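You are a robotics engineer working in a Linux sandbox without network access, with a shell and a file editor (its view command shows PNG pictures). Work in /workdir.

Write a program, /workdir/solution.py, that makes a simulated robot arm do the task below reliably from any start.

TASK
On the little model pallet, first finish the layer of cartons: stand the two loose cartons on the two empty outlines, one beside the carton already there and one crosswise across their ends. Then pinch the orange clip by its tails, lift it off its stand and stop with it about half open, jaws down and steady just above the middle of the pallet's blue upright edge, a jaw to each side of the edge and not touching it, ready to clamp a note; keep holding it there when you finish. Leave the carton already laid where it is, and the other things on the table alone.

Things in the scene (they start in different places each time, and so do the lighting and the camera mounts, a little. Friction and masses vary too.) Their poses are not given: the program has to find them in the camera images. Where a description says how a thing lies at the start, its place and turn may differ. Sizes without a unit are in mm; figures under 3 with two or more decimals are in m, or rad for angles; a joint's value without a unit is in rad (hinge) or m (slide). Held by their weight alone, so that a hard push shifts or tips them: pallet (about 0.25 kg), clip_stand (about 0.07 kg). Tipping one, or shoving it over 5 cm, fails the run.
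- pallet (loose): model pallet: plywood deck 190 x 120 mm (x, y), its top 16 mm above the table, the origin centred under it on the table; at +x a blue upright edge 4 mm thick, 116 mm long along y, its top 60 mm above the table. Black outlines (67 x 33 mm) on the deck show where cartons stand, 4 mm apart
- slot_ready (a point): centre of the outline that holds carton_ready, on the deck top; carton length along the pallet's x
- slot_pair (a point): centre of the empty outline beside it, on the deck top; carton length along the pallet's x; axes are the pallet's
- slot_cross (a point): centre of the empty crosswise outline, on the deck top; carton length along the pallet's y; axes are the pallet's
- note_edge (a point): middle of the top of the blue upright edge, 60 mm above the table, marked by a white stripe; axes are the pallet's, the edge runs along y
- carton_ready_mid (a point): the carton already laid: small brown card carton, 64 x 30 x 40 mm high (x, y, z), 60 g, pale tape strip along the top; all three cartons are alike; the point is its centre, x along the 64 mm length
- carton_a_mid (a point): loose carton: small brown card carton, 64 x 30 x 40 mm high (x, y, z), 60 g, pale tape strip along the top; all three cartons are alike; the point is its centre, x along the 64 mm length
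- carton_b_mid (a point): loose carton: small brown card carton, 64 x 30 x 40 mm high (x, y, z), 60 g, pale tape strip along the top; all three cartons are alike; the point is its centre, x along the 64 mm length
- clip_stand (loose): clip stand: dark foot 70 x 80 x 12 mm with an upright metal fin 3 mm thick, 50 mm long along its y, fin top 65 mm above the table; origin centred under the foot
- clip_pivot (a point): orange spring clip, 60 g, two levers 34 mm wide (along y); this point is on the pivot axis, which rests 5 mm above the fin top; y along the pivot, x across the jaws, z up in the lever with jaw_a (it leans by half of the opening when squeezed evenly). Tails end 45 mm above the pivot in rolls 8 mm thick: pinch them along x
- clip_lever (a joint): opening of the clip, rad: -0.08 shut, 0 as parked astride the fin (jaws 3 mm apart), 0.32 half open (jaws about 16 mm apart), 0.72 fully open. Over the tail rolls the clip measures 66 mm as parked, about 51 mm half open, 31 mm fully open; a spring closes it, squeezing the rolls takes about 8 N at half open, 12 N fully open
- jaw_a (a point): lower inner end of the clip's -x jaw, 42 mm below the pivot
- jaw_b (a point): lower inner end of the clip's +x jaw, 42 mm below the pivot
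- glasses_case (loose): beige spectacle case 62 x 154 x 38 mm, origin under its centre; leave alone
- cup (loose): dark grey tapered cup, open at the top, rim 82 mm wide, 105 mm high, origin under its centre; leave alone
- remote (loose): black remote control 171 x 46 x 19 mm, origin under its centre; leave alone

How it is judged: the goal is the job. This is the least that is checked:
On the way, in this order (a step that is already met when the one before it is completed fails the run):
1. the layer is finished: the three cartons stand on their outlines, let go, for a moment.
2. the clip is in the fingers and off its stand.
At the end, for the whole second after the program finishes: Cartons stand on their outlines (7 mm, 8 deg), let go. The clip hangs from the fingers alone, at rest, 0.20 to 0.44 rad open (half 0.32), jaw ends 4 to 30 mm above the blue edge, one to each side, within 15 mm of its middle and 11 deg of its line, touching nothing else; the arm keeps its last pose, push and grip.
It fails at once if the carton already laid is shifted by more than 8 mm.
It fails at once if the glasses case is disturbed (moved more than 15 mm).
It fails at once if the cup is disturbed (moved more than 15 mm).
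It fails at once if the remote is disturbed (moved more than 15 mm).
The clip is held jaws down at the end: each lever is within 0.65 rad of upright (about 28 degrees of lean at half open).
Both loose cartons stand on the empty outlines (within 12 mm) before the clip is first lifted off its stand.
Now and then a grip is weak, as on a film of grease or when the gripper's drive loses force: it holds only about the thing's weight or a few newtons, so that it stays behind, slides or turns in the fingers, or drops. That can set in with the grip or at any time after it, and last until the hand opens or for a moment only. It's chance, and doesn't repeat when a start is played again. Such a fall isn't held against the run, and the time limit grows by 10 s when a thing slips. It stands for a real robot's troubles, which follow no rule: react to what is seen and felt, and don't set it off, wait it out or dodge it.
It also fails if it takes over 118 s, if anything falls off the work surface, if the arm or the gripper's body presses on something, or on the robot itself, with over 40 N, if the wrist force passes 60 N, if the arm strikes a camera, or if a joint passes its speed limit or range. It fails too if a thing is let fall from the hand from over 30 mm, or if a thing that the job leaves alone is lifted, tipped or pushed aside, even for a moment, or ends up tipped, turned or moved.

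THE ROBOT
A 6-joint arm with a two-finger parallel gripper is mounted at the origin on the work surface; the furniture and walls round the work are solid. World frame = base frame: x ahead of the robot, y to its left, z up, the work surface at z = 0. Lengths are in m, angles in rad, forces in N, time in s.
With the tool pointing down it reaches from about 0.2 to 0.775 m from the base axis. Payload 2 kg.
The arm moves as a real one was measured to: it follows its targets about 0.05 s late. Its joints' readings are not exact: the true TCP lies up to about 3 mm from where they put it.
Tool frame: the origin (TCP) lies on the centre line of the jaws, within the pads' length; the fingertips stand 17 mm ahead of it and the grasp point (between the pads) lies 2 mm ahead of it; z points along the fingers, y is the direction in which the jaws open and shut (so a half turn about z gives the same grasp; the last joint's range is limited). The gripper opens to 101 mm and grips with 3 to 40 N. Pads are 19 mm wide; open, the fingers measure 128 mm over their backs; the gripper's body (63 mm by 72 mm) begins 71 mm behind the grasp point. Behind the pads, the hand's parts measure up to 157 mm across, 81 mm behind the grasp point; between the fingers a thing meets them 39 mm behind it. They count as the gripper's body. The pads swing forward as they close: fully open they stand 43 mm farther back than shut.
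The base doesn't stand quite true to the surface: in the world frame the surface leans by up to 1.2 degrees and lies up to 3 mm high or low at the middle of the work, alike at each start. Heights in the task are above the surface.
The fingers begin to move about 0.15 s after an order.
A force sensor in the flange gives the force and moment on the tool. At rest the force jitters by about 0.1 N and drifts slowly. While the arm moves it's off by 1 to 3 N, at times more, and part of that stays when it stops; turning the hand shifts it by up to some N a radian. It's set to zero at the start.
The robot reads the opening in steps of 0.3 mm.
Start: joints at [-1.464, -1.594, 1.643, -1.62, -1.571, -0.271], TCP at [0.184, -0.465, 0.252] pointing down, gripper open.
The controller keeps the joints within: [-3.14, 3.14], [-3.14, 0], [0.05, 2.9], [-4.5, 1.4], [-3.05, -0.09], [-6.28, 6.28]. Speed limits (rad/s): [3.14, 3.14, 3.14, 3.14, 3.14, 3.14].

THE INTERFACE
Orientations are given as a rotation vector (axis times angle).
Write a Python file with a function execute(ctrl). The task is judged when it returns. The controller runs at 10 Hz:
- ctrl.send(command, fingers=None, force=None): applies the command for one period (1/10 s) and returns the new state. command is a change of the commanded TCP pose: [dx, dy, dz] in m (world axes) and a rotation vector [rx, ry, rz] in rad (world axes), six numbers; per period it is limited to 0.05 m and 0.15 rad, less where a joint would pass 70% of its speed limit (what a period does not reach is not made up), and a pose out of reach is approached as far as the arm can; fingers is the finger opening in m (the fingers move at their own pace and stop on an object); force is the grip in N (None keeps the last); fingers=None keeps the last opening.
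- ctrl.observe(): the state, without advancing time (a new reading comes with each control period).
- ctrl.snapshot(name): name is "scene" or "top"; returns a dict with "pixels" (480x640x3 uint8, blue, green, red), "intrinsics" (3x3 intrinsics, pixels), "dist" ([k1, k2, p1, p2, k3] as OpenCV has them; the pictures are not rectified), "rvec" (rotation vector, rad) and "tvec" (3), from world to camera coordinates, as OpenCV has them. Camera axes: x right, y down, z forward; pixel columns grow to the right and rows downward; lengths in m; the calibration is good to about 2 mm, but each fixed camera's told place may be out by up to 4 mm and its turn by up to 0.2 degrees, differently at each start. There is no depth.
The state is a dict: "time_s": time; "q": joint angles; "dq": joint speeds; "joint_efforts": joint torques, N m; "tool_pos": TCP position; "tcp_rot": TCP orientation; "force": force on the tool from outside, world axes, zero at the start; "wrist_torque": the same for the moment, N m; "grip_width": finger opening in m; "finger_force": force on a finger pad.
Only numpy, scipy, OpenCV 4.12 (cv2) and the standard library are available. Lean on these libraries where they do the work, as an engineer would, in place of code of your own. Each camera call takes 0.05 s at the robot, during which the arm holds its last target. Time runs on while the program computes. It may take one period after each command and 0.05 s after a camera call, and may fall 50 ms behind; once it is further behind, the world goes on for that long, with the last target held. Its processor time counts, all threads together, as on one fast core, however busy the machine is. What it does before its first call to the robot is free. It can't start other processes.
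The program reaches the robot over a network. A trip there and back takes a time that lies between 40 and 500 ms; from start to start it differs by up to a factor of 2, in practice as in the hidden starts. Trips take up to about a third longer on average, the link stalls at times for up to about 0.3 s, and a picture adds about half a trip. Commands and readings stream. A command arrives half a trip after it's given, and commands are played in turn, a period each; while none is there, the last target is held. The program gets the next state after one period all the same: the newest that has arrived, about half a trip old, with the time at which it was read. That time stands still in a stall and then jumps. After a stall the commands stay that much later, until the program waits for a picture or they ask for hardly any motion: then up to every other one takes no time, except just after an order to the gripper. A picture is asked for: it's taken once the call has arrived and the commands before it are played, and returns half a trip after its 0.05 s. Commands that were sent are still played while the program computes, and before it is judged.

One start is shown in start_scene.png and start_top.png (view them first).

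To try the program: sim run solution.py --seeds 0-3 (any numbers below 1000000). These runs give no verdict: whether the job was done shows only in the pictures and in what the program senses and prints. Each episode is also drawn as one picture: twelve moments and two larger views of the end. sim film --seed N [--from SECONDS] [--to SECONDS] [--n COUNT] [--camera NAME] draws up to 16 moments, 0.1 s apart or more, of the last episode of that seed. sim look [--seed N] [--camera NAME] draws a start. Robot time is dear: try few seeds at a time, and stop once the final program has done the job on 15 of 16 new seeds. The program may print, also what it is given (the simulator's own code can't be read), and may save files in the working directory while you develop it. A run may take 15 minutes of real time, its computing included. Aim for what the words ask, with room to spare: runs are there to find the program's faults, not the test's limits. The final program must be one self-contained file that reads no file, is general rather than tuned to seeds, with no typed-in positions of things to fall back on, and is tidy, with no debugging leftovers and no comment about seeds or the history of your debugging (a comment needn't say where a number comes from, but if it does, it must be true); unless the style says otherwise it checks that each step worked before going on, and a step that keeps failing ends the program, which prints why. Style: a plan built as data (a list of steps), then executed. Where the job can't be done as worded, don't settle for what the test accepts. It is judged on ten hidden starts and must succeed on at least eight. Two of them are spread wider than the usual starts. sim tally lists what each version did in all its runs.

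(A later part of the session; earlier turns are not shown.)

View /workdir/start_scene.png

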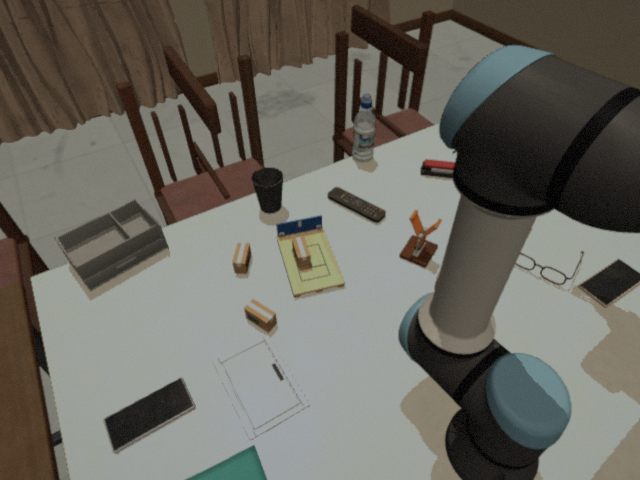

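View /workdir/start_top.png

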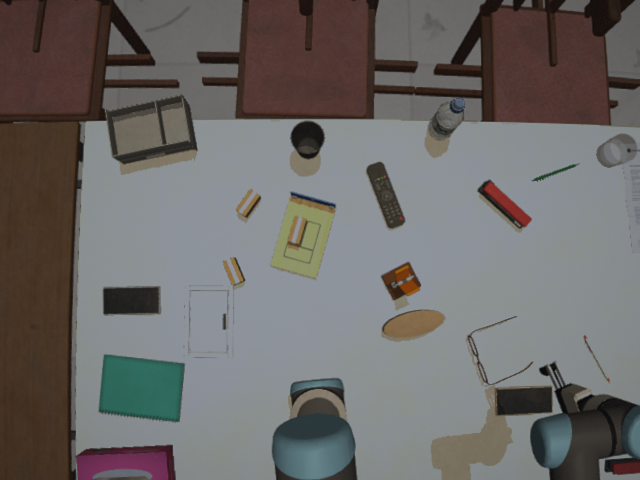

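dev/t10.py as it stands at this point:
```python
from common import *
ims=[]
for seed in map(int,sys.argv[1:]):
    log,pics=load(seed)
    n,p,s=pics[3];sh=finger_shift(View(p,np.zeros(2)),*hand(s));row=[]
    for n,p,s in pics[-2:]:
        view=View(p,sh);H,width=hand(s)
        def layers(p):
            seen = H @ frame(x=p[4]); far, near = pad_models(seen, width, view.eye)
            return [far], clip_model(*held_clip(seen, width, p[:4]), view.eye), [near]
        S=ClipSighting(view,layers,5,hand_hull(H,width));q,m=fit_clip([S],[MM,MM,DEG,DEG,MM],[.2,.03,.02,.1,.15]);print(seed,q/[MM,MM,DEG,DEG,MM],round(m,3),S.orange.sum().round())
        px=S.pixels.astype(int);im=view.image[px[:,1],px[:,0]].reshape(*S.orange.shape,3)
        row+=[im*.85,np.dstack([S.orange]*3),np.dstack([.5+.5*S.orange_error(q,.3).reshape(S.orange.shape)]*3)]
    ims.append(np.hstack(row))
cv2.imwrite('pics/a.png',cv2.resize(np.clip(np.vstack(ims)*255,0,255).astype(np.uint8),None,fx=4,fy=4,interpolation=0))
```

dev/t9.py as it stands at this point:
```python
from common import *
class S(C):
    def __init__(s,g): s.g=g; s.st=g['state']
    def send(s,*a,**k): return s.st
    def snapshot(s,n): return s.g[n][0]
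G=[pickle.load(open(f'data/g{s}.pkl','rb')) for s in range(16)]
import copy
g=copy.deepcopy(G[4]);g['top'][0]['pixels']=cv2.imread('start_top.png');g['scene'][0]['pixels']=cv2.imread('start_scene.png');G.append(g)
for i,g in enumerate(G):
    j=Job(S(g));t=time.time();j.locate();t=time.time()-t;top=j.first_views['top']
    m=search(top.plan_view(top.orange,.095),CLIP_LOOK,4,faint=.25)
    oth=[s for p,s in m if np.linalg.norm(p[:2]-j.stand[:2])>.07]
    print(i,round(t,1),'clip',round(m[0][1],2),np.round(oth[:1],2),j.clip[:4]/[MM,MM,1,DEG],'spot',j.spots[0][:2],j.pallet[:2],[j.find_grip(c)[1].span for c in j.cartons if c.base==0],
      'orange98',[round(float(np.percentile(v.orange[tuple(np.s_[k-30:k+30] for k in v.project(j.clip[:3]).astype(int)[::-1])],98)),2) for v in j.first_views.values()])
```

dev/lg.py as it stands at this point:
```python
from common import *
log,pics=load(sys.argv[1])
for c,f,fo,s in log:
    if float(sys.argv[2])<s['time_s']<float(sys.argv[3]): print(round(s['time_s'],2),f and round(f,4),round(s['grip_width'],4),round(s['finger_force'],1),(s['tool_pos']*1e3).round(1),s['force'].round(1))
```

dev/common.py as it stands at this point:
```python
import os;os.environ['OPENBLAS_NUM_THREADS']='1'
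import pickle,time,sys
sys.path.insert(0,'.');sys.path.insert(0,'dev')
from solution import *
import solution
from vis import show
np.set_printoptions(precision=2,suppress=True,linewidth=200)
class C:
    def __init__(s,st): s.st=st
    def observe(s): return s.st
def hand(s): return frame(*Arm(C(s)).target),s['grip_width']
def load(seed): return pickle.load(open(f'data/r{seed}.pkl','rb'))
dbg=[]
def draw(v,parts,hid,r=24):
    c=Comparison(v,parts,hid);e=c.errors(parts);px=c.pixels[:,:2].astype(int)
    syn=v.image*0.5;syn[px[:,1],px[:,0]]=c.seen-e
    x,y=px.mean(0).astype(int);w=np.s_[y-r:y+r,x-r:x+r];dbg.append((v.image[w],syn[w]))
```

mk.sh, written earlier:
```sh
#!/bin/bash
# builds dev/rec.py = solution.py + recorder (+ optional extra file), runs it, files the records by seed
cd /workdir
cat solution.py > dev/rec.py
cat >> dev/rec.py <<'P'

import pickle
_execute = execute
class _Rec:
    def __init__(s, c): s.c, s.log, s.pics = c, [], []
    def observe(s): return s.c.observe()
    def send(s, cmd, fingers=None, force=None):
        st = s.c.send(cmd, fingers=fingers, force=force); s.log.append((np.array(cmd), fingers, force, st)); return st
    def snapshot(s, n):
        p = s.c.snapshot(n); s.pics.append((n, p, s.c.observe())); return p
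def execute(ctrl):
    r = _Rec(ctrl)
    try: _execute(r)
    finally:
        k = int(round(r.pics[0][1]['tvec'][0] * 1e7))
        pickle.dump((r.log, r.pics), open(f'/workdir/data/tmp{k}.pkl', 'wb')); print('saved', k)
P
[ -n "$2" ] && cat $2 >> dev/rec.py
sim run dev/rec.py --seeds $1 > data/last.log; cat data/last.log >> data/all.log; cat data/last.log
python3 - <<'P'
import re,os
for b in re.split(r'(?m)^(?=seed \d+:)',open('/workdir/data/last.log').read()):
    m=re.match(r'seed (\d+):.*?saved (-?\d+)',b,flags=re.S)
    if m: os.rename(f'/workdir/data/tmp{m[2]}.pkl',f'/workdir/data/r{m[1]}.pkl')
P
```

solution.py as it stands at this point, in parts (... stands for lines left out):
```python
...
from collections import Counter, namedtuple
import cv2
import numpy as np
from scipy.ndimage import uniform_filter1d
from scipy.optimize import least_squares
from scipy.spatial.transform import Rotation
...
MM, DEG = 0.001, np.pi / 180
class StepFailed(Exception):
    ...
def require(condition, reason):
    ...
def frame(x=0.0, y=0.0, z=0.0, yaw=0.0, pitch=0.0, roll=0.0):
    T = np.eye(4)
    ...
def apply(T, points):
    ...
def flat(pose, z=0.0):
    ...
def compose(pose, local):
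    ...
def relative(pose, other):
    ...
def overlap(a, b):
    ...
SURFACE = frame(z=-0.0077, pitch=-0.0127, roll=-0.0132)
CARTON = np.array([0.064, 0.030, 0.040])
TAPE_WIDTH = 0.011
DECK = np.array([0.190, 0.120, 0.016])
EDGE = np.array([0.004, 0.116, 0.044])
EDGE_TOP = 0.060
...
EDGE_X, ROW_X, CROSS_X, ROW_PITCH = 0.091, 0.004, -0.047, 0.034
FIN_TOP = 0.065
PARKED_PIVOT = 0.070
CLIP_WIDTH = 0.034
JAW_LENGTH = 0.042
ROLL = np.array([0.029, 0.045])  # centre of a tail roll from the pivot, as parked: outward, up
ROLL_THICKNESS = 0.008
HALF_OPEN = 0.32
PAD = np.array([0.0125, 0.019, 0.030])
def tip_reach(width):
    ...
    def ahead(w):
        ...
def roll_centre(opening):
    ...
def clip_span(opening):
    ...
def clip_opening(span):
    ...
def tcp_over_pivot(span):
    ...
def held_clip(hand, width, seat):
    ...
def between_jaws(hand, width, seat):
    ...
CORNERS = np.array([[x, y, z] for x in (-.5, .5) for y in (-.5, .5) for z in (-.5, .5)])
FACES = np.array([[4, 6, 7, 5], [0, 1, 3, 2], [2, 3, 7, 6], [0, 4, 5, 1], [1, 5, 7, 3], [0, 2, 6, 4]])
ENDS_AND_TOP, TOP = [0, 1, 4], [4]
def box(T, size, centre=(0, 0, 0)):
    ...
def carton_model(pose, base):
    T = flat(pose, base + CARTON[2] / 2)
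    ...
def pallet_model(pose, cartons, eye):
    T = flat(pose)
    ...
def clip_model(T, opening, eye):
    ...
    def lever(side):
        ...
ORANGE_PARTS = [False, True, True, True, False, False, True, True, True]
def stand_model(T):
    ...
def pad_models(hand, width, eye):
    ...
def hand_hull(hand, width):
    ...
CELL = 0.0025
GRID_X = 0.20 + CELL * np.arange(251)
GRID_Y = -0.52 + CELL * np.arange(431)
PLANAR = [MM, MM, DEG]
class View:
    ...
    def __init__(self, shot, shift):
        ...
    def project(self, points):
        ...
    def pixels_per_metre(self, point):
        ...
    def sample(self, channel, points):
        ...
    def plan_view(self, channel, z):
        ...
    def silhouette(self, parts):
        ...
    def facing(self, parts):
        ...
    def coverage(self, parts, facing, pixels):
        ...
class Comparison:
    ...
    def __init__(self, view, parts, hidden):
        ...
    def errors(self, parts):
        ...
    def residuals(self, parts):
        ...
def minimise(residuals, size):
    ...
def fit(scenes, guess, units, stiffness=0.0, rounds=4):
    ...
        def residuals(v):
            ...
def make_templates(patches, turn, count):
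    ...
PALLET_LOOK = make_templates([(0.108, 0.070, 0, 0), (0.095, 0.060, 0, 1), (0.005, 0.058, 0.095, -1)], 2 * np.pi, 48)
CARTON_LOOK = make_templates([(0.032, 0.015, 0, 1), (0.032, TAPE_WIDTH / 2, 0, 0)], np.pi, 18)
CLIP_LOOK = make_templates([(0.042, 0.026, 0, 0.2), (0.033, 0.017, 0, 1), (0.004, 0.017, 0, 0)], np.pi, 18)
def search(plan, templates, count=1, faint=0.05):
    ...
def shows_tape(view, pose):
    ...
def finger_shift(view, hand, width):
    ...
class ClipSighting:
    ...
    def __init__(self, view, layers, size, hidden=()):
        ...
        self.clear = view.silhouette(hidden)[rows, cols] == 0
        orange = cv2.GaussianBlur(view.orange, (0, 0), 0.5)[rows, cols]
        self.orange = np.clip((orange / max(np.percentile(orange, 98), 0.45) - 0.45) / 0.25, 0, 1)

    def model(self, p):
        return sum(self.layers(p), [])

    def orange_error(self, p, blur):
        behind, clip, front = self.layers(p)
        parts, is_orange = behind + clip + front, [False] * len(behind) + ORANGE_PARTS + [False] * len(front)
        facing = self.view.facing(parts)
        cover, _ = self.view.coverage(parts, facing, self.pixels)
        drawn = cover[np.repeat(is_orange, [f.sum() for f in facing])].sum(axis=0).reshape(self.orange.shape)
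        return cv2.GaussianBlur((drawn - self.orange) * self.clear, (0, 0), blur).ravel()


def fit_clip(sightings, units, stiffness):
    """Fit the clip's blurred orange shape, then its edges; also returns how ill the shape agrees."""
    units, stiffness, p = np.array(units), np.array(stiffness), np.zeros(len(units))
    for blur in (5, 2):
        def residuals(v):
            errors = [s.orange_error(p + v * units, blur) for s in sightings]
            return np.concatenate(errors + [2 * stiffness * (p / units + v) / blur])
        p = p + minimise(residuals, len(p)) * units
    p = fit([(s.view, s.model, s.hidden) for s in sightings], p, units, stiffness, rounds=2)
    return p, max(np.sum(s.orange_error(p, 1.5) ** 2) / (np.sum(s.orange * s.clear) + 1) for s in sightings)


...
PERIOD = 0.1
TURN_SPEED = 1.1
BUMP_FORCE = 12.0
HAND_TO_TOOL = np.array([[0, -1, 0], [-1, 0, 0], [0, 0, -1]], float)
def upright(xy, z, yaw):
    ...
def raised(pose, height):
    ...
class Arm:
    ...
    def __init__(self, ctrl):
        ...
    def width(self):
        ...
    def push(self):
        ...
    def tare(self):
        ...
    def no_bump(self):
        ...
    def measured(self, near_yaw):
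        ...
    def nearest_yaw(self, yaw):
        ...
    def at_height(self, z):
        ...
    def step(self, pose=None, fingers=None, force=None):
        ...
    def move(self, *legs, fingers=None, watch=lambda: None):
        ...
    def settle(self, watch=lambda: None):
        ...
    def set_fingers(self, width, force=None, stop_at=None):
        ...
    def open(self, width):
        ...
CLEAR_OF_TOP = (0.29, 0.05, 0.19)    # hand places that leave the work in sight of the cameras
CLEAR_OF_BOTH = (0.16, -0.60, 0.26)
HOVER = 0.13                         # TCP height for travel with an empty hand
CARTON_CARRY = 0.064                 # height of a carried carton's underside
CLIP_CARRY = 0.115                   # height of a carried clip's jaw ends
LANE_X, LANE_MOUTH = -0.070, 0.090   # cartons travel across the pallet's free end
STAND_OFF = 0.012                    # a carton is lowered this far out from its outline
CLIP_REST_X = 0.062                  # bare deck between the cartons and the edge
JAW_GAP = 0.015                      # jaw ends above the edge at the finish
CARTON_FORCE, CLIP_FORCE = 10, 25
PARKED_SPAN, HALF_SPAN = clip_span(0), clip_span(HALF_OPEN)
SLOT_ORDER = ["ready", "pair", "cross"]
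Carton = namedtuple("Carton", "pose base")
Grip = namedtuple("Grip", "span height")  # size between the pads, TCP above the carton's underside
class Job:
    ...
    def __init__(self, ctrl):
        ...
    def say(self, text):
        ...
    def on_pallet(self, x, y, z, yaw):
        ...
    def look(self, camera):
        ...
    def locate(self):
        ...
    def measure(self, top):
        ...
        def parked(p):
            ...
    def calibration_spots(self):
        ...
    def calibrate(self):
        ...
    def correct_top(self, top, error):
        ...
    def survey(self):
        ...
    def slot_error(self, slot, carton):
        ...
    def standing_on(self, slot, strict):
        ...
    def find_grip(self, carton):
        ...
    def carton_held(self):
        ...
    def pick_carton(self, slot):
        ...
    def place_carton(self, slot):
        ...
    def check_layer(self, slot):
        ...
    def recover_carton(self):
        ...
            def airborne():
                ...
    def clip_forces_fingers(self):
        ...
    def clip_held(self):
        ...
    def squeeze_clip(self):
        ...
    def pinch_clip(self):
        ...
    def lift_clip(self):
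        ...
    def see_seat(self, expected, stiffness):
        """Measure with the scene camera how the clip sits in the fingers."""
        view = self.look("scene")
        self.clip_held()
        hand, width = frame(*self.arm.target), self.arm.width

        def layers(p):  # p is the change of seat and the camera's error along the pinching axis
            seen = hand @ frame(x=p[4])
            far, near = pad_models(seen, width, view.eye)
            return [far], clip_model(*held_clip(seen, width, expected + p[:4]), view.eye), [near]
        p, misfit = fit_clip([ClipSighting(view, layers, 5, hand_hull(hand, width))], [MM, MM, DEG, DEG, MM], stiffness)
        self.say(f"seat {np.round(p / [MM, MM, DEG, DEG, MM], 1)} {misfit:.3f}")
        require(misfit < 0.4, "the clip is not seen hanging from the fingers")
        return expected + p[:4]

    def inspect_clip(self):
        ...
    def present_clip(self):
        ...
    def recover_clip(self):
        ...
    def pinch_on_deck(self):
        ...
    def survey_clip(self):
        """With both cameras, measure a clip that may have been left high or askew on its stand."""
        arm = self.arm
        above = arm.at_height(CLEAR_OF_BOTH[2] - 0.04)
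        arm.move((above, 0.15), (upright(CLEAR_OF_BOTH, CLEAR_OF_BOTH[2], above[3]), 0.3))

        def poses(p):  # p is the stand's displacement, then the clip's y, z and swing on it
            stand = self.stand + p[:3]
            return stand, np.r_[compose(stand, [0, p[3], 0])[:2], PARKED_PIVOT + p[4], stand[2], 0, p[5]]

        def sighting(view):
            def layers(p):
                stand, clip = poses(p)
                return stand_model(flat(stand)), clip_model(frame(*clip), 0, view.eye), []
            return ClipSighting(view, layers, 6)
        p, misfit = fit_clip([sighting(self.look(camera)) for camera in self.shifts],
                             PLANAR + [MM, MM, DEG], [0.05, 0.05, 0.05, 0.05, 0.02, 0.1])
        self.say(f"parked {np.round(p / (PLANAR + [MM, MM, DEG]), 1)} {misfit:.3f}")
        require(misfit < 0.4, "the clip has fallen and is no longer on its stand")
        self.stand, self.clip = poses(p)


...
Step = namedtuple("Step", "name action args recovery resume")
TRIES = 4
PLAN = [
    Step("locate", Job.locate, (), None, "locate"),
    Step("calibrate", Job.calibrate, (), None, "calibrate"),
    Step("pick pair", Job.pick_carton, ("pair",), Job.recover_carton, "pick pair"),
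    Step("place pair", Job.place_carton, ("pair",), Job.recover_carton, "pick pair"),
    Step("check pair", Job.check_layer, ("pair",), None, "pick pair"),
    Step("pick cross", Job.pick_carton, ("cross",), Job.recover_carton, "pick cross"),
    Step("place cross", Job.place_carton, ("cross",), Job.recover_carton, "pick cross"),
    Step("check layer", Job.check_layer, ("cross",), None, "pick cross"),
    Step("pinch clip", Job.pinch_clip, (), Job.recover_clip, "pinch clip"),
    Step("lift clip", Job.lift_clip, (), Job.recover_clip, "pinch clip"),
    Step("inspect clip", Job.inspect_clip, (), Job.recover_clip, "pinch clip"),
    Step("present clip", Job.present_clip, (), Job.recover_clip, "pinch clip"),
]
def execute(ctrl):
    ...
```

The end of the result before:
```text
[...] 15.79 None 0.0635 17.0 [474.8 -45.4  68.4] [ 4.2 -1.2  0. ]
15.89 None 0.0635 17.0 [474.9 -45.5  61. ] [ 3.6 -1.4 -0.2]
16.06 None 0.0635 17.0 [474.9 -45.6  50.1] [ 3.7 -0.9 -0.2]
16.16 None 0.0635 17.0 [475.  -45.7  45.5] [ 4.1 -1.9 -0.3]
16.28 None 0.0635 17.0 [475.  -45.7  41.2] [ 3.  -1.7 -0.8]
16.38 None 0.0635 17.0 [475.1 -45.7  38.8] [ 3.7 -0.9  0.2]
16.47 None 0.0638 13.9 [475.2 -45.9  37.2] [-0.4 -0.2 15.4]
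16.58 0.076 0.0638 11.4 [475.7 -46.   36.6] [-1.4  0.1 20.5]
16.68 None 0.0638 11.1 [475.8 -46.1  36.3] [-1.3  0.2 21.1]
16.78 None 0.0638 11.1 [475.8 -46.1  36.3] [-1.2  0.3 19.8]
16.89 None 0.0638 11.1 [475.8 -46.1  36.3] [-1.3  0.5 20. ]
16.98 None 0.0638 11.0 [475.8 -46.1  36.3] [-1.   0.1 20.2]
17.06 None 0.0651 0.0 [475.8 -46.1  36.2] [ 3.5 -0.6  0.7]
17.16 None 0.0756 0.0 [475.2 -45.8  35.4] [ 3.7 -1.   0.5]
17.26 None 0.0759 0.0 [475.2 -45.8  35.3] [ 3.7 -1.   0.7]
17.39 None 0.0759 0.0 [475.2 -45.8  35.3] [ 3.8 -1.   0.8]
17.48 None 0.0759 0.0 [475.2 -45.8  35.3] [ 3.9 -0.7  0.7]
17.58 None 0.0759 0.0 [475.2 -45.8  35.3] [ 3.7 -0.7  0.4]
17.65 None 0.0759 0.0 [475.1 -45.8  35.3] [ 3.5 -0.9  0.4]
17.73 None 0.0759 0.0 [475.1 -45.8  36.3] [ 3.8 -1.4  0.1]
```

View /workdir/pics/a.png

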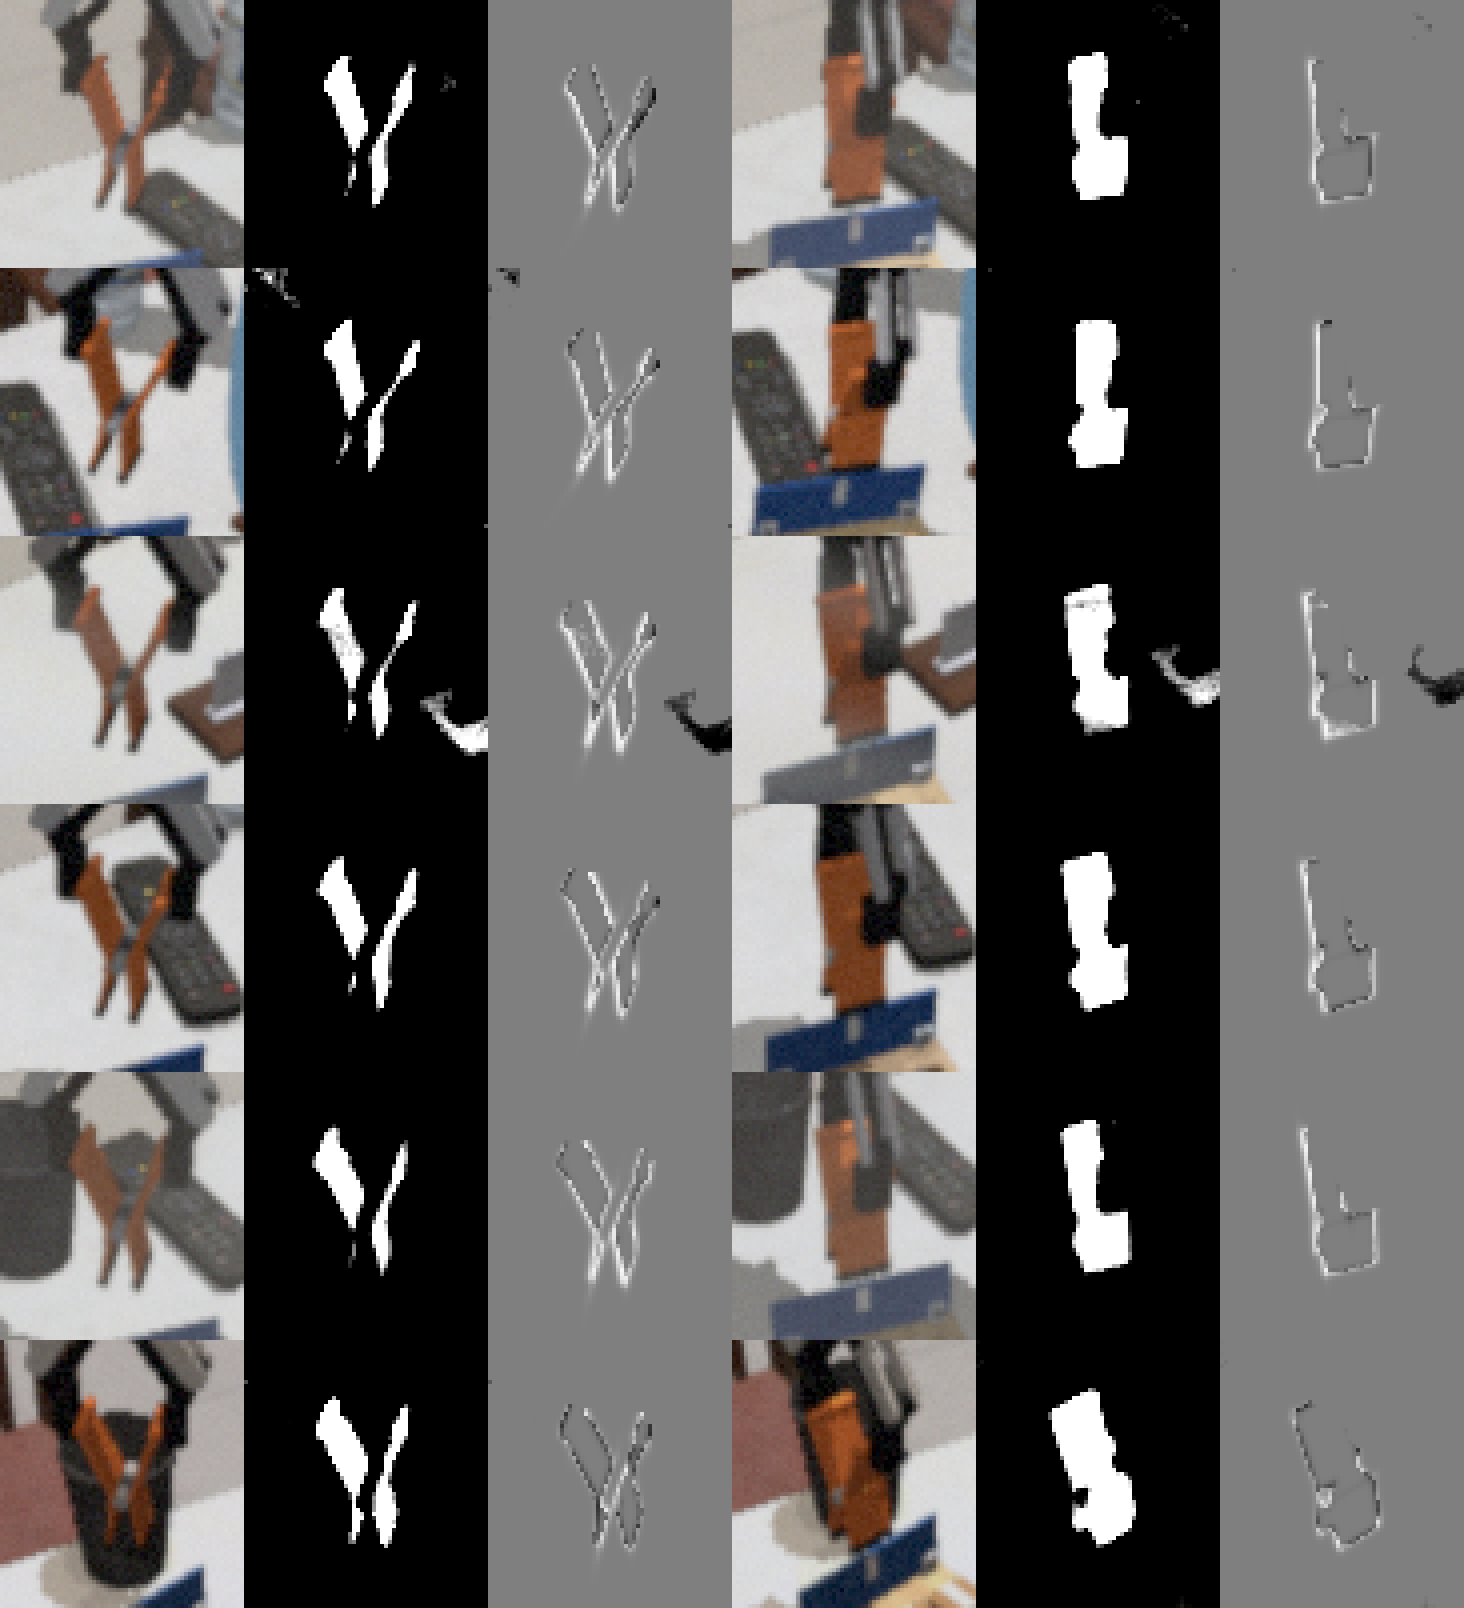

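```bash
cd /workdir; python3 - <<'E'
t=open('solution.py').read()
a=t.index("    def orange_error(self");b=t.index("def fit_clip")
t=t[:a]+'''    def drawn_orange(self, p):
        behind, clip, front = self.layers(p)
        parts, is_orange = behind + clip + front, [False] * len(behind) + ORANGE_PARTS + [False] * len(front)
        facing = self.view.facing(parts)
        cover, _ = self.view.coverage(parts, facing, self.pixels)
        return cover[np.repeat(is_orange, [f.sum() for f in facing])].sum(axis=0).reshape(self.orange.shape)

    def orange_error(self, p, blur):
        return cv2.GaussianBlur((self.drawn_orange(p) - self.orange) * self.clear, (0, 0), blur).ravel()

    def share_seen(self, p):
        """How much of the drawn clip, thin parts and rims aside, is orange in the picture."""
        core = (self.drawn_orange(p) > 0.85) & self.clear
        return np.sum(self.orange[core]) / (core.sum() + 1)


'''+t[b:]
t=t.replace("also returns how ill the shape agrees.","also returns the least share of it that is seen.")
t=t.replace("    return p, max(np.sum(s.orange_error(p, 1.5) ** 2) / (np.sum(s.orange * s.clear) + 1) for s in sightings)","    return p, min(s.share_seen(p) for s in sightings)")
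t=t.replace("p, misfit = fit_clip","p, share = fit_clip").replace("{misfit:.3f}","{share:.2f}").replace("misfit < 0.4","share > 0.5")
open('solution.py','w').write(t)
E
grep -n "misfit\|self.orange =" solution.py; python3 dev/t10.py 10 11 12 13 14 15; python3 dev/t9.py | cut -c1-40
cat > dev/inj_base.py <<'E'

# development only: fake mishaps by altering the finger orders on their way to the robot
class _Inj(_Rec):
    mode = MODE
    def __init__(s, c):
        _Rec0.__init__(s, c); s.left = list(s.mode); s.order = .1; s.force = 10; s.n = 0; s.weak = False; s.widest = 0
    def send(s, cmd, fingers=None, force=None):
        j = JOB[0]; a = j.arm
        if fingers is not None: s.order = fingers
        if force is not None: s.force = force
        m = s.left[0] if s.left else None
        rel = relative(j.pallet, a.target[[0, 1, 3]]) if j.pallet is not None else None
        jaws = a.target[2] - tcp_over_pivot(HALF_SPAN) - JAW_LENGTH
        hit = {'stay': lambda: j.grip and s.order < .06 and .024 < a.target[2] < .05,
               'table': lambda: j.grip and a.target[2] > .08 and rel[1] < .14,
               'border': lambda: j.grip and a.target[2] > .08 and rel[1] < .105,
               'lane': lambda: j.grip and a.target[2] > .08 and rel[1] < .07,
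               'clipstay': lambda: j.has_clip and jaws > .034,
               'clipweakfin': lambda: j.has_clip and jaws > .030,
               'clipweak': lambda: j.has_clip and jaws > .11,
               'clipdrop': lambda: j.has_clip and jaws > .11 and rel[1] > -.13}
        if m and hit[m]():
            s.left.pop(0); print('INJECT', m, a.state['time_s'])
            if 'weak' in m: s.weak = True; force = 3
            else: s.n = 5; fingers = .076 if j.has_clip else .070
        elif s.n:
            s.n -= 1
            if s.n == 0: fingers = s.order
        elif s.weak:
            if fingers is not None and fingers > .074: s.weak = False; force = s.force
            else: force = 3
        return _Rec0.send(s, cmd, fingers, force)
_Rec0 = _Rec; _Rec = _Inj; JOB = []
_init = Job.__init__
def _i(self, c): JOB[:] = [self]; _init(self, c)
Job.__init__ = _i
E
cat > dev/inj.sh <<'E'
#!/bin/bash
cd /workdir; (echo "MODE = '$2'.split(',')"; cat dev/inj_base.py) > dev/inj.py; dev/mk.sh $1 dev/inj.py | grep -v -E "saved|printed|ready carton|corrected"
E
chmod +x dev/inj.sh; dev/inj.sh 16 stay,clipweak; dev/inj.sh 17 lane,clipstay
```

```text
217:        self.orange = np.min([red - blue, 4 * (green - blue), 1.7 * (red - green)], axis=0).clip(0) / (self.light + 0.25)
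397:        self.orange = np.clip((orange / max(np.percentile(orange, 98), 0.45) - 0.45) / 0.25, 0, 1)
10 [ 0.06 -0.8  -0.16 -1.67  0.5 ] 0.908 251.0
10 [-0.81 -3.42 -3.79 -1.21  0.22] 0.974 362.0
11 [ 0.63  0.95  0.3   2.11 -0.02] 0.865 239.0
11 [-1.28 -2.87 -1.87  0.3   1.09] 0.977 378.0
12 [ 0.06 -0.35  0.33  2.98  0.18] 0.819 302.0
12 [-0.   -2.87 -3.45 -0.9   1.14] 0.915 443.0
13 [ 0.13  2.14 -0.52 -0.48 -0.52] 0.888 263.0
13 [-0.84 -1.67 -1.71 -0.12  1.44] 0.944 427.0
14 [0.01 1.01 0.57 0.24 1.05] 0.904 245.0
14 [ 0.57 -3.86 -3.94 -1.16  0.81] 0.945 362.0
15 [ 0.04 -1.24  0.45  2.38  0.77] 0.98 310.0
15 [ 0.43 -2.06  2.44  1.1   0.53] 0.994 468.0
0 1.7 clip 0.66 [] [ 565.16 -295.88    0
1 1.6 clip 0.67 [] [ 601.55 -266.19    0
2 1.6 clip 0.73 [] [ 522.03 -288.65    0
3 1.7 clip 0.61 [] [ 519.06 -266.43    0
4 2.1 clip 0.72 [0.35] [ 513.42 -321.37 
5 2.3 clip 0.63 [] [ 490.74 -364.66    0
6 1.8 clip 0.67 [0.25] [ 549.86 -177.78 
7 1.6 clip 0.67 [] [ 563.05 -172.09    0
8 1.6 clip 0.69 [] [ 458.44 -366.2     0
9 1.7 clip 0.62 [0.31] [ 546.81 -176.29 
10 1.7 clip 0.65 [] [ 486.9  -334.96    
11 1.7 clip 0.69 [] [ 546.27 -293.65    
12 1.7 clip 0.64 [0.31] [ 629.75 -176.59
13 1.6 clip 0.63 [] [ 543.65 -172.24    
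14 2.0 clip 0.72 [] [ 610.47 -172.19    
15 2.4 clip 0.54 [0.3] [ 561.68 -152.23 
16 2.4 clip 0.71 [0.3] [ 443.45 -183.4  
seed 16: ran (83.68 s, 5.97 s of it while the program computed)
  peaks (forces smoothed over 0.04 s; joint_speed as a share of its limit): {'wrist_N': 17.6, 'joint_speed': 0.43}
    INJECT stay 10.1583
     10.8 s  'pick pair' failed: the carton slipped out of the fingers
     27.9 s  pair carton is off its outline by [-0.8 -0.8 -0.3] (mm, mm, deg)
     43.2 s  pair carton is off its outline by [ 0.4 -0.7 -0.4] (mm, mm, deg)
     43.2 s  cross carton is off its outline by [ 0.2 -0.5  0.1] (mm, mm, deg)
    INJECT clipweak 50.3417
     50.9 s  'inspect clip' failed: the fingers are too weak to keep the clip open
     62.0 s  seat [-1.9  6.1 -0.5 -5.9  0.8] 0.72
     64.5 s  seat [ 2.3 -4.  -1.1  4.4  2.4] 0.94
     64.8 s  jaws at [-1.7 -9.1 10.6] mm from the edge's middle, 0.31 rad open
     64.8 s  'present clip' failed: the jaws are not astride the edge
     67.6 s  seat [-1.5  6.8  1.2 -4.   0.8] 0.64
     70.2 s  seat [ 2.2 -7.7 -1.1  3.7  1.5] 0.93
     70.5 s  jaws at [-1.7 -8.   7. ] mm from the edge's middle, 0.31 rad open
     70.5 s  'present clip' failed: the jaws are not astride the edge
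     73.4 s  seat [-1.5  7.9  2.  -3.7  0.8] 0.62
     76.0 s  seat [ 2.3 -8.3 -1.3  3.2  1.9] 0.94
     76.3 s  jaws at [-2.1 -7.3  6.4] mm from the edge's middle, 0.31 rad open
     76.3 s  'present clip' failed: the jaws are not astride the edge
     79.1 s  seat [-1.7  5.2  0.3 -4.4  0.9] 0.70
     81.8 s  seat [ 2.5 -4.7 -1.1  3.5  1.1] 0.94
     82.1 s  jaws at [-1.8 -8.  10.1] mm from the edge's middle, 0.31 rad open
     82.1 s  the job is done
seed 16 drawn, picture: /workdir/pics/film_33_16.png
1 run
seed 17: ran (86.58 s, 6.88 s of it while the program computed)
  peaks (forces smoothed over 0.04 s; joint_speed as a share of its limit): {'wrist_N': 7.99, 'joint_speed': 0.53}
     13.4 s  'place pair' failed: the carton slipped out of the fingers
    INJECT lane 23.3667
     24.2 s  'place pair' failed: the carton slipped out of the fingers
     41.2 s  'check pair' failed: no carton stands squarely on the pair outline
     55.8 s  pair carton is off its outline by [-0.  -0.3  0.2] (mm, mm, deg)
     71.0 s  pair carton is off its outline by [-0.1 -0.3  0.2] (mm, mm, deg)
     71.0 s  cross carton is off its outline by [-0.   0.8  0.2] (mm, mm, deg)
    INJECT clipstay 77.775
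     78.6 s  'lift clip' failed: the fingers are too weak to keep the clip open
     84.5 s  parked [  5.2 -23.2  67.8 -44.1 -50.9 -21.6] 0.23
     84.5 s  giving up: the clip has fallen and is no longer on its stand
seed 17 drawn, picture: /workdir/pics/film_34_17.png
1 run
```

```bash
cd /workdir; python3 dev/t10.py 16; python3 dev/lg.py 17 76.5 80.5; echo; python3 dev/lg.py 17 11.5 13.7; echo; python3 dev/lg.py 16 50 60 | awk 'NR%2==0'; python3 - <<'E'
import sys;sys.path.insert(0,'dev')
from common import *
log,pics=load(17);ims=[]
for n,p,s in pics[:2]+pics[-2:]:
    v=View(p,np.zeros(2))
    if not ims:
        c=search(v.plan_view(v.orange,.095),CLIP_LOOK,faint=.25)[0][0]
    x,y=v.project([c[0],c[1],.05]).astype(int);ims.append(cv2.resize(p['pixels'][y-60:y+60,x-60:x+60],None,fx=4,fy=4,interpolation=2))
cv2.imwrite('pics/b.png',np.vstack([np.hstack(ims),cv2.resize(np.hstack([p['pixels'] for n,p,s in pics[-2:]]),(1920,720))]))
E
```

View /workdir/pics/a.png

View /workdir/pics/b.png

```text
16 [-1.77  6.34 -0.51 -5.95  0.82] 0.722 194.0
16 [ 0.77 -5.07  2.85  1.68  0.86] 0.935 367.0
76.56 0.0544 0.0667 0.2 [ 517.8 -273.3  106.1] [ 0.2 -2.8  0.8]
76.66 0.0527 0.0654 6.6 [ 517.8 -273.3  106.5] [-1.1 -2.   5.9]
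76.76 0.0509 0.0638 7.7 [ 517.8 -273.3  107.6] [-2.7 -1.6  8. ]
76.96 0.0509 0.0603 8.4 [ 517.8 -273.3  110.1] [-2.6 -1.1  7.5]
77.08 0.0509 0.0584 7.3 [ 517.8 -273.3  111.7] [-0.7 -2.   3. ]
77.18 None 0.0565 7.7 [ 517.8 -273.3  112.8] [-1.  -1.9  3.4]
77.28 None 0.0549 8.1 [ 517.8 -273.3  113.9] [-1.  -2.4  4.2]
77.38 None 0.0533 8.6 [ 517.8 -273.3  114.9] [-1.1 -2.5  4.6]
77.48 None 0.0514 9.1 [ 517.8 -273.4  115.8] [-1.2 -1.8  5.5]
77.53 None 0.0514 8.4 [ 517.8 -273.3  116. ] [-0.2 -2.5  2.3]
77.63 None 0.0514 8.7 [ 517.8 -273.3  116. ] [ 0.2 -2.6  3.6]
77.78 None 0.0514 8.7 [ 517.8 -273.3  116. ] [ 0.2 -2.5  3.9]
77.88 0.076 0.0514 8.7 [ 517.8 -273.3  116. ] [-0.2 -2.3  3.9]
77.98 None 0.0514 8.7 [ 517.8 -273.3  116. ] [-0.1 -2.5  3.7]
78.08 None 0.0514 8.4 [ 517.8 -273.2  116. ] [ 0.4 -2.7  2.4]
78.17 None 0.0514 7.5 [ 517.5 -273.   116.8] [-0.1 -2.3 -1.2]
78.27 None 0.0514 7.5 [ 517.4 -273.   119.7] [-0.6 -2.9 -1.4]
78.38 0.0509 0.0514 7.5 [ 517.3 -272.9  127.2] [ 0.2 -2.2 -1.4]
78.48 None 0.0514 7.5 [ 517.3 -272.8  136.2] [-0.1 -2.5 -1.2]
78.52 None 0.0545 5.6 [ 517.2 -272.7  139.5] [ 0.2 -2.4 -0.4]
78.57 None 0.0606 4.1 [ 517.2 -272.7  144.5] [-1.3 -2.3 -0.3]
78.67 None 0.0734 0.0 [ 517.1 -272.6  154.6] [-0.5 -3.4  0.8]
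78.83 None 0.0759 0.0 [ 516.9 -272.4  170.5] [-1.1 -2.9 -0.3]
78.92 None 0.0759 0.0 [ 516.8 -272.3  179.5] [-0.2 -2.8 -0.2]
79.02 None 0.0731 0.0 [ 516.7 -272.2  188.6] [ 0.6 -2.2 -1.1]
79.18 None 0.052 0.0 [ 516.6 -272.1  199.3] [ 0.3 -2.3  0.6]
79.25 None 0.051 0.0 [ 516.5 -272.   201.2] [-0.2 -2.4  0.2]
79.35 None 0.051 0.0 [ 516.5 -272.   201.9] [-0.2 -2.6 -0.1]
79.48 0.084 0.051 0.0 [ 516.5 -272.   201.8] [-0.4 -2.6 -0.5]
79.54 None 0.051 0.0 [ 516.5 -272.   201.8] [-0.3 -2.6 -0.1]
79.64 None 0.051 0.0 [ 516.5 -272.   201.8] [-0.6 -2.2  0.2]
79.78 None 0.051 0.0 [ 516.5 -272.   201.8] [-0.2 -2.5 -0.2]
79.88 None 0.051 0.0 [ 516.5 -272.   201.8] [-0.6 -2.6 -0.2]
79.97 None 0.051 0.0 [ 516.5 -272.   201.8] [-0.2 -2.6 -0.2]
80.03 None 0.0539 0.0 [ 516.5 -272.   201.8] [-0.3 -2.3  0.4]
80.06 None 0.0571 0.0 [ 516.5 -272.   201.8] [-0.2 -2.8  0. ]
80.16 None 0.0699 0.0 [ 516.5 -272.   201.8] [-0.7 -2.3  0.1]
80.35 None 0.0839 0.0 [ 516.5 -272.   201.8] [-0.1 -2.4 -0.1]
80.38 None 0.0839 0.0 [ 516.5 -272.   201.8] [-0.4 -2.7 -0.2]
80.47 None 0.0839 0.0 [ 516.5 -272.   201.8] [-0.2 -2.3  0.1]

11.51 None 0.0801 0.0 [499.9 219.6  14.1] [-0.8 -1.6  0.5]
11.61 None 0.0801 0.0 [499.9 219.6  14.1] [-0.8 -1.7  0.7]
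11.71 None 0.0801 0.0 [499.9 219.6  14.1] [-1.  -2.1  0.6]
11.78 None 0.0801 0.0 [499.9 219.6  14.1] [-0.9 -2.1  0.9]
11.88 None 0.0708 0.0 [499.9 219.6  14.1] [-1.1 -2.1 -0.1]
12.07 None 0.0638 11.8 [499.9 219.7  14.2] [-0.7 -1.7  1.6]
12.13 None 0.0638 11.8 [499.9 219.7  14.2] [-0.9 -1.7  1.3]
12.23 None 0.0638 11.8 [500.  219.6  14.2] [-0.6 -1.7  1.5]
12.32 None 0.0638 11.8 [499.9 219.7  14.2] [-0.9 -1.5  1.7]
12.43 None 0.0638 11.8 [499.9 219.6  14.2] [-1.  -1.6  1.7]
12.57 None 0.0638 11.8 [500.  219.6  14.2] [-0.8 -1.9  1.5]
12.67 None 0.0638 11.7 [499.9 219.6  14.2] [-0.4 -2.   0.7]
12.77 None 0.0638 11.7 [499.8 219.6  15.1] [-0.8 -2.   0. ]
12.85 None 0.0638 11.7 [499.7 219.6  16. ] [-0.3 -1.9 -0.9]
12.97 None 0.0638 11.7 [499.5 219.7  21.7] [-1.1 -1.5 -1.3]
13.07 None 0.0638 11.7 [499.5 219.8  30.6] [-1.  -2.2 -0.5]
13.18 None 0.0638 6.5 [499.4 220.   42.8] [-0.5 -2.  -0.4]
13.28 None 0.0638 5.8 [499.4 220.2  54.6] [-0.6 -1.9 -0.3]
13.37 None 0.0542 0.0 [499.4 220.3  64.2] [-1.2 -1.6 -0.6]
13.45 0.076 0.0539 0.0 [499.3 220.4  71. ] [-0.8 -1.8  1.2]
13.5 None 0.0539 0.0 [499.2 220.4  73.8] [-0.7 -1.5  0.4]
13.6 None 0.0539 0.0 [499.2 220.5  77.1] [-0.9 -2.1 -0.3]

50.13 None 0.0514 7.5 [ 499.7 -362.4  142.1] [ 0.9  4.2 -1.3]
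50.34 None 0.0514 7.5 [ 499.5 -362.2  163. ] [ 1.7  3.5 -0.4]
50.54 None 0.0514 7.5 [ 499.2 -361.9  182.8] [ 1.2  4.  -0.4]
50.72 None 0.0514 7.5 [ 499.1 -361.8  196.8] [ 2.   3.8 -0.4]
50.91 None 0.0574 6.2 [ 499.  -361.7  203.1] [ 1.5  4.4 -0.7]
51.13 None 0.0574 6.2 [ 502.4 -357.   203.4] [ 0.7  4.6 -0.7]
51.33 None 0.0574 6.2 [ 517.3 -337.1  203.4] [-0.2  3.9  0.6]
51.52 0.066 0.0574 6.2 [ 523.  -329.4  203.3] [ 0.9  4.  -0.4]
51.73 None 0.0574 6.2 [ 522.8 -329.6  203.3] [ 1.5  3.9 -0.5]
51.9 None 0.0574 6.2 [ 522.9 -329.6  202.4] [ 0.9  4.  -0.4]
52.13 None 0.066 4.2 [ 522.9 -329.6  196.4] [ 0.9  4.4 -0.6]
52.3 None 0.066 4.2 [ 523.  -329.6  193.8] [ 0.6  3.7 -0.3]
52.54 None 0.066 4.2 [ 527.8 -322.   193.7] [ 0.   2.6 -0.8]
52.74 None 0.066 4.2 [ 544.  -296.   193.6] [ 0.2  3.9 -0.6]
52.92 None 0.066 4.2 [ 563.4 -264.9  193.4] [ 0.8  3.7 -1.9]
53.08 None 0.066 4.2 [ 580.1 -238.   193.3] [ 0.8  3.4 -0.2]
53.32 None 0.066 4.2 [ 604.8 -198.4  193. ] [-1.   4.2 -0. ]
53.48 None 0.066 4.2 [ 621.5 -171.5  192.9] [ 0.5  4.2 -0.9]
53.72 None 0.066 4.2 [ 646.9 -130.8  192.7] [ 1.7  4.1 -0.6]
53.88 None 0.066 4.2 [ 660.1 -109.4  192.6] [-0.2  3.9 -1.5]
54.14 None 0.066 4.2 [668.5 -95.9 192.5] [ 0.3  4.3 -0.6]
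54.32 None 0.066 4.2 [668.7 -95.8 189.6] [ 0.1  4.5 -0.5]
54.54 None 0.066 4.2 [668.9 -96.1 174.2] [0.9 4.1 0.5]
54.71 None 0.066 4.2 [669.  -96.3 157.7] [ 0.8  5.1 -0.6]
54.92 None 0.066 4.2 [669.3 -96.5 136. ] [ 0.2  4.  -0.2]
55.14 None 0.066 4.2 [669.5 -96.8 117.4] [ 0.5  4.9 -1.9]
55.33 None 0.066 4.2 [669.6 -96.9 108.1] [ 0.8  4.2 -0.5]
55.45 None 0.066 4.2 [669.7 -96.9 104.5] [ 0.6  3.9 -0.2]
55.66 None 0.066 4.2 [669.8 -97.   98.3] [ 0.2  4.6 -0.1]
55.92 None 0.0667 4.5 [669.8 -97.2  92.8] [-2.3  4.3  5.4]
56.12 0.077 0.0673 4.1 [669.9 -97.2  92.1] [-2.1  4.9  5.9]
56.34 None 0.0673 4.1 [669.9 -97.2  92.1] [-2.   4.7  6. ]
56.53 None 0.0664 7.9 [670.2 -97.3  92.5] [-2.1  5.1  9.9]
56.71 None 0.0769 0.0 [669.9 -97.1  91.7] [0.8 4.4 0.3]
56.92 0.07 0.0769 0.0 [669.9 -97.1  91.6] [0.2 4.2 0.5]
57.14 0.0683 0.0769 0.0 [669.9 -97.1  91.6] [0.6 4.3 0.1]
57.33 0.0648 0.0769 0.0 [669.9 -97.1  93.7] [ 0.6  4.2 -0.1]
57.54 0.0613 0.0699 0.0 [669.9 -97.1  93.6] [0.8 4.2 0.2]
57.74 0.0579 0.067 9.4 [670.5 -97.3  95. ] [-1.7  5.  12.6]
57.9 0.0544 0.0641 13.3 [671.  -97.3  96.9] [ 1.9  6.  16.9]
58.13 0.0509 0.0603 11.3 [671.4 -97.2  99.8] [ 5.1  4.5 10.2]
58.33 0.0509 0.0568 11.8 [671.4 -97.3 101.9] [ 6.1  4.7 10.3]
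58.52 None 0.0536 12.1 [671.3 -97.2 103.8] [ 6.1  4.6 10.7]
58.73 None 0.0517 11.7 [671.  -97.2 104.8] [ 5.1  5.1 10.3]
58.88 None 0.0517 11.7 [671.  -97.2 104.8] [ 4.9  4.7 10.5]
59.12 None 0.0517 11.7 [671.  -97.2 104.8] [ 4.8  4.8 10.5]
59.33 None 0.0514 7.5 [669.6 -96.9 106.8] [ 0.5  4.6 -1.3]
59.52 None 0.0514 7.5 [669.4 -96.7 119.1] [ 0.5  4.6 -0.9]
59.71 None 0.0514 7.5 [669.3 -96.5 138. ] [ 1.4  4.5 -1.8]
59.92 None 0.0514 7.5 [669.  -96.2 159.7] [ 0.3  4.1 -1.1]
```

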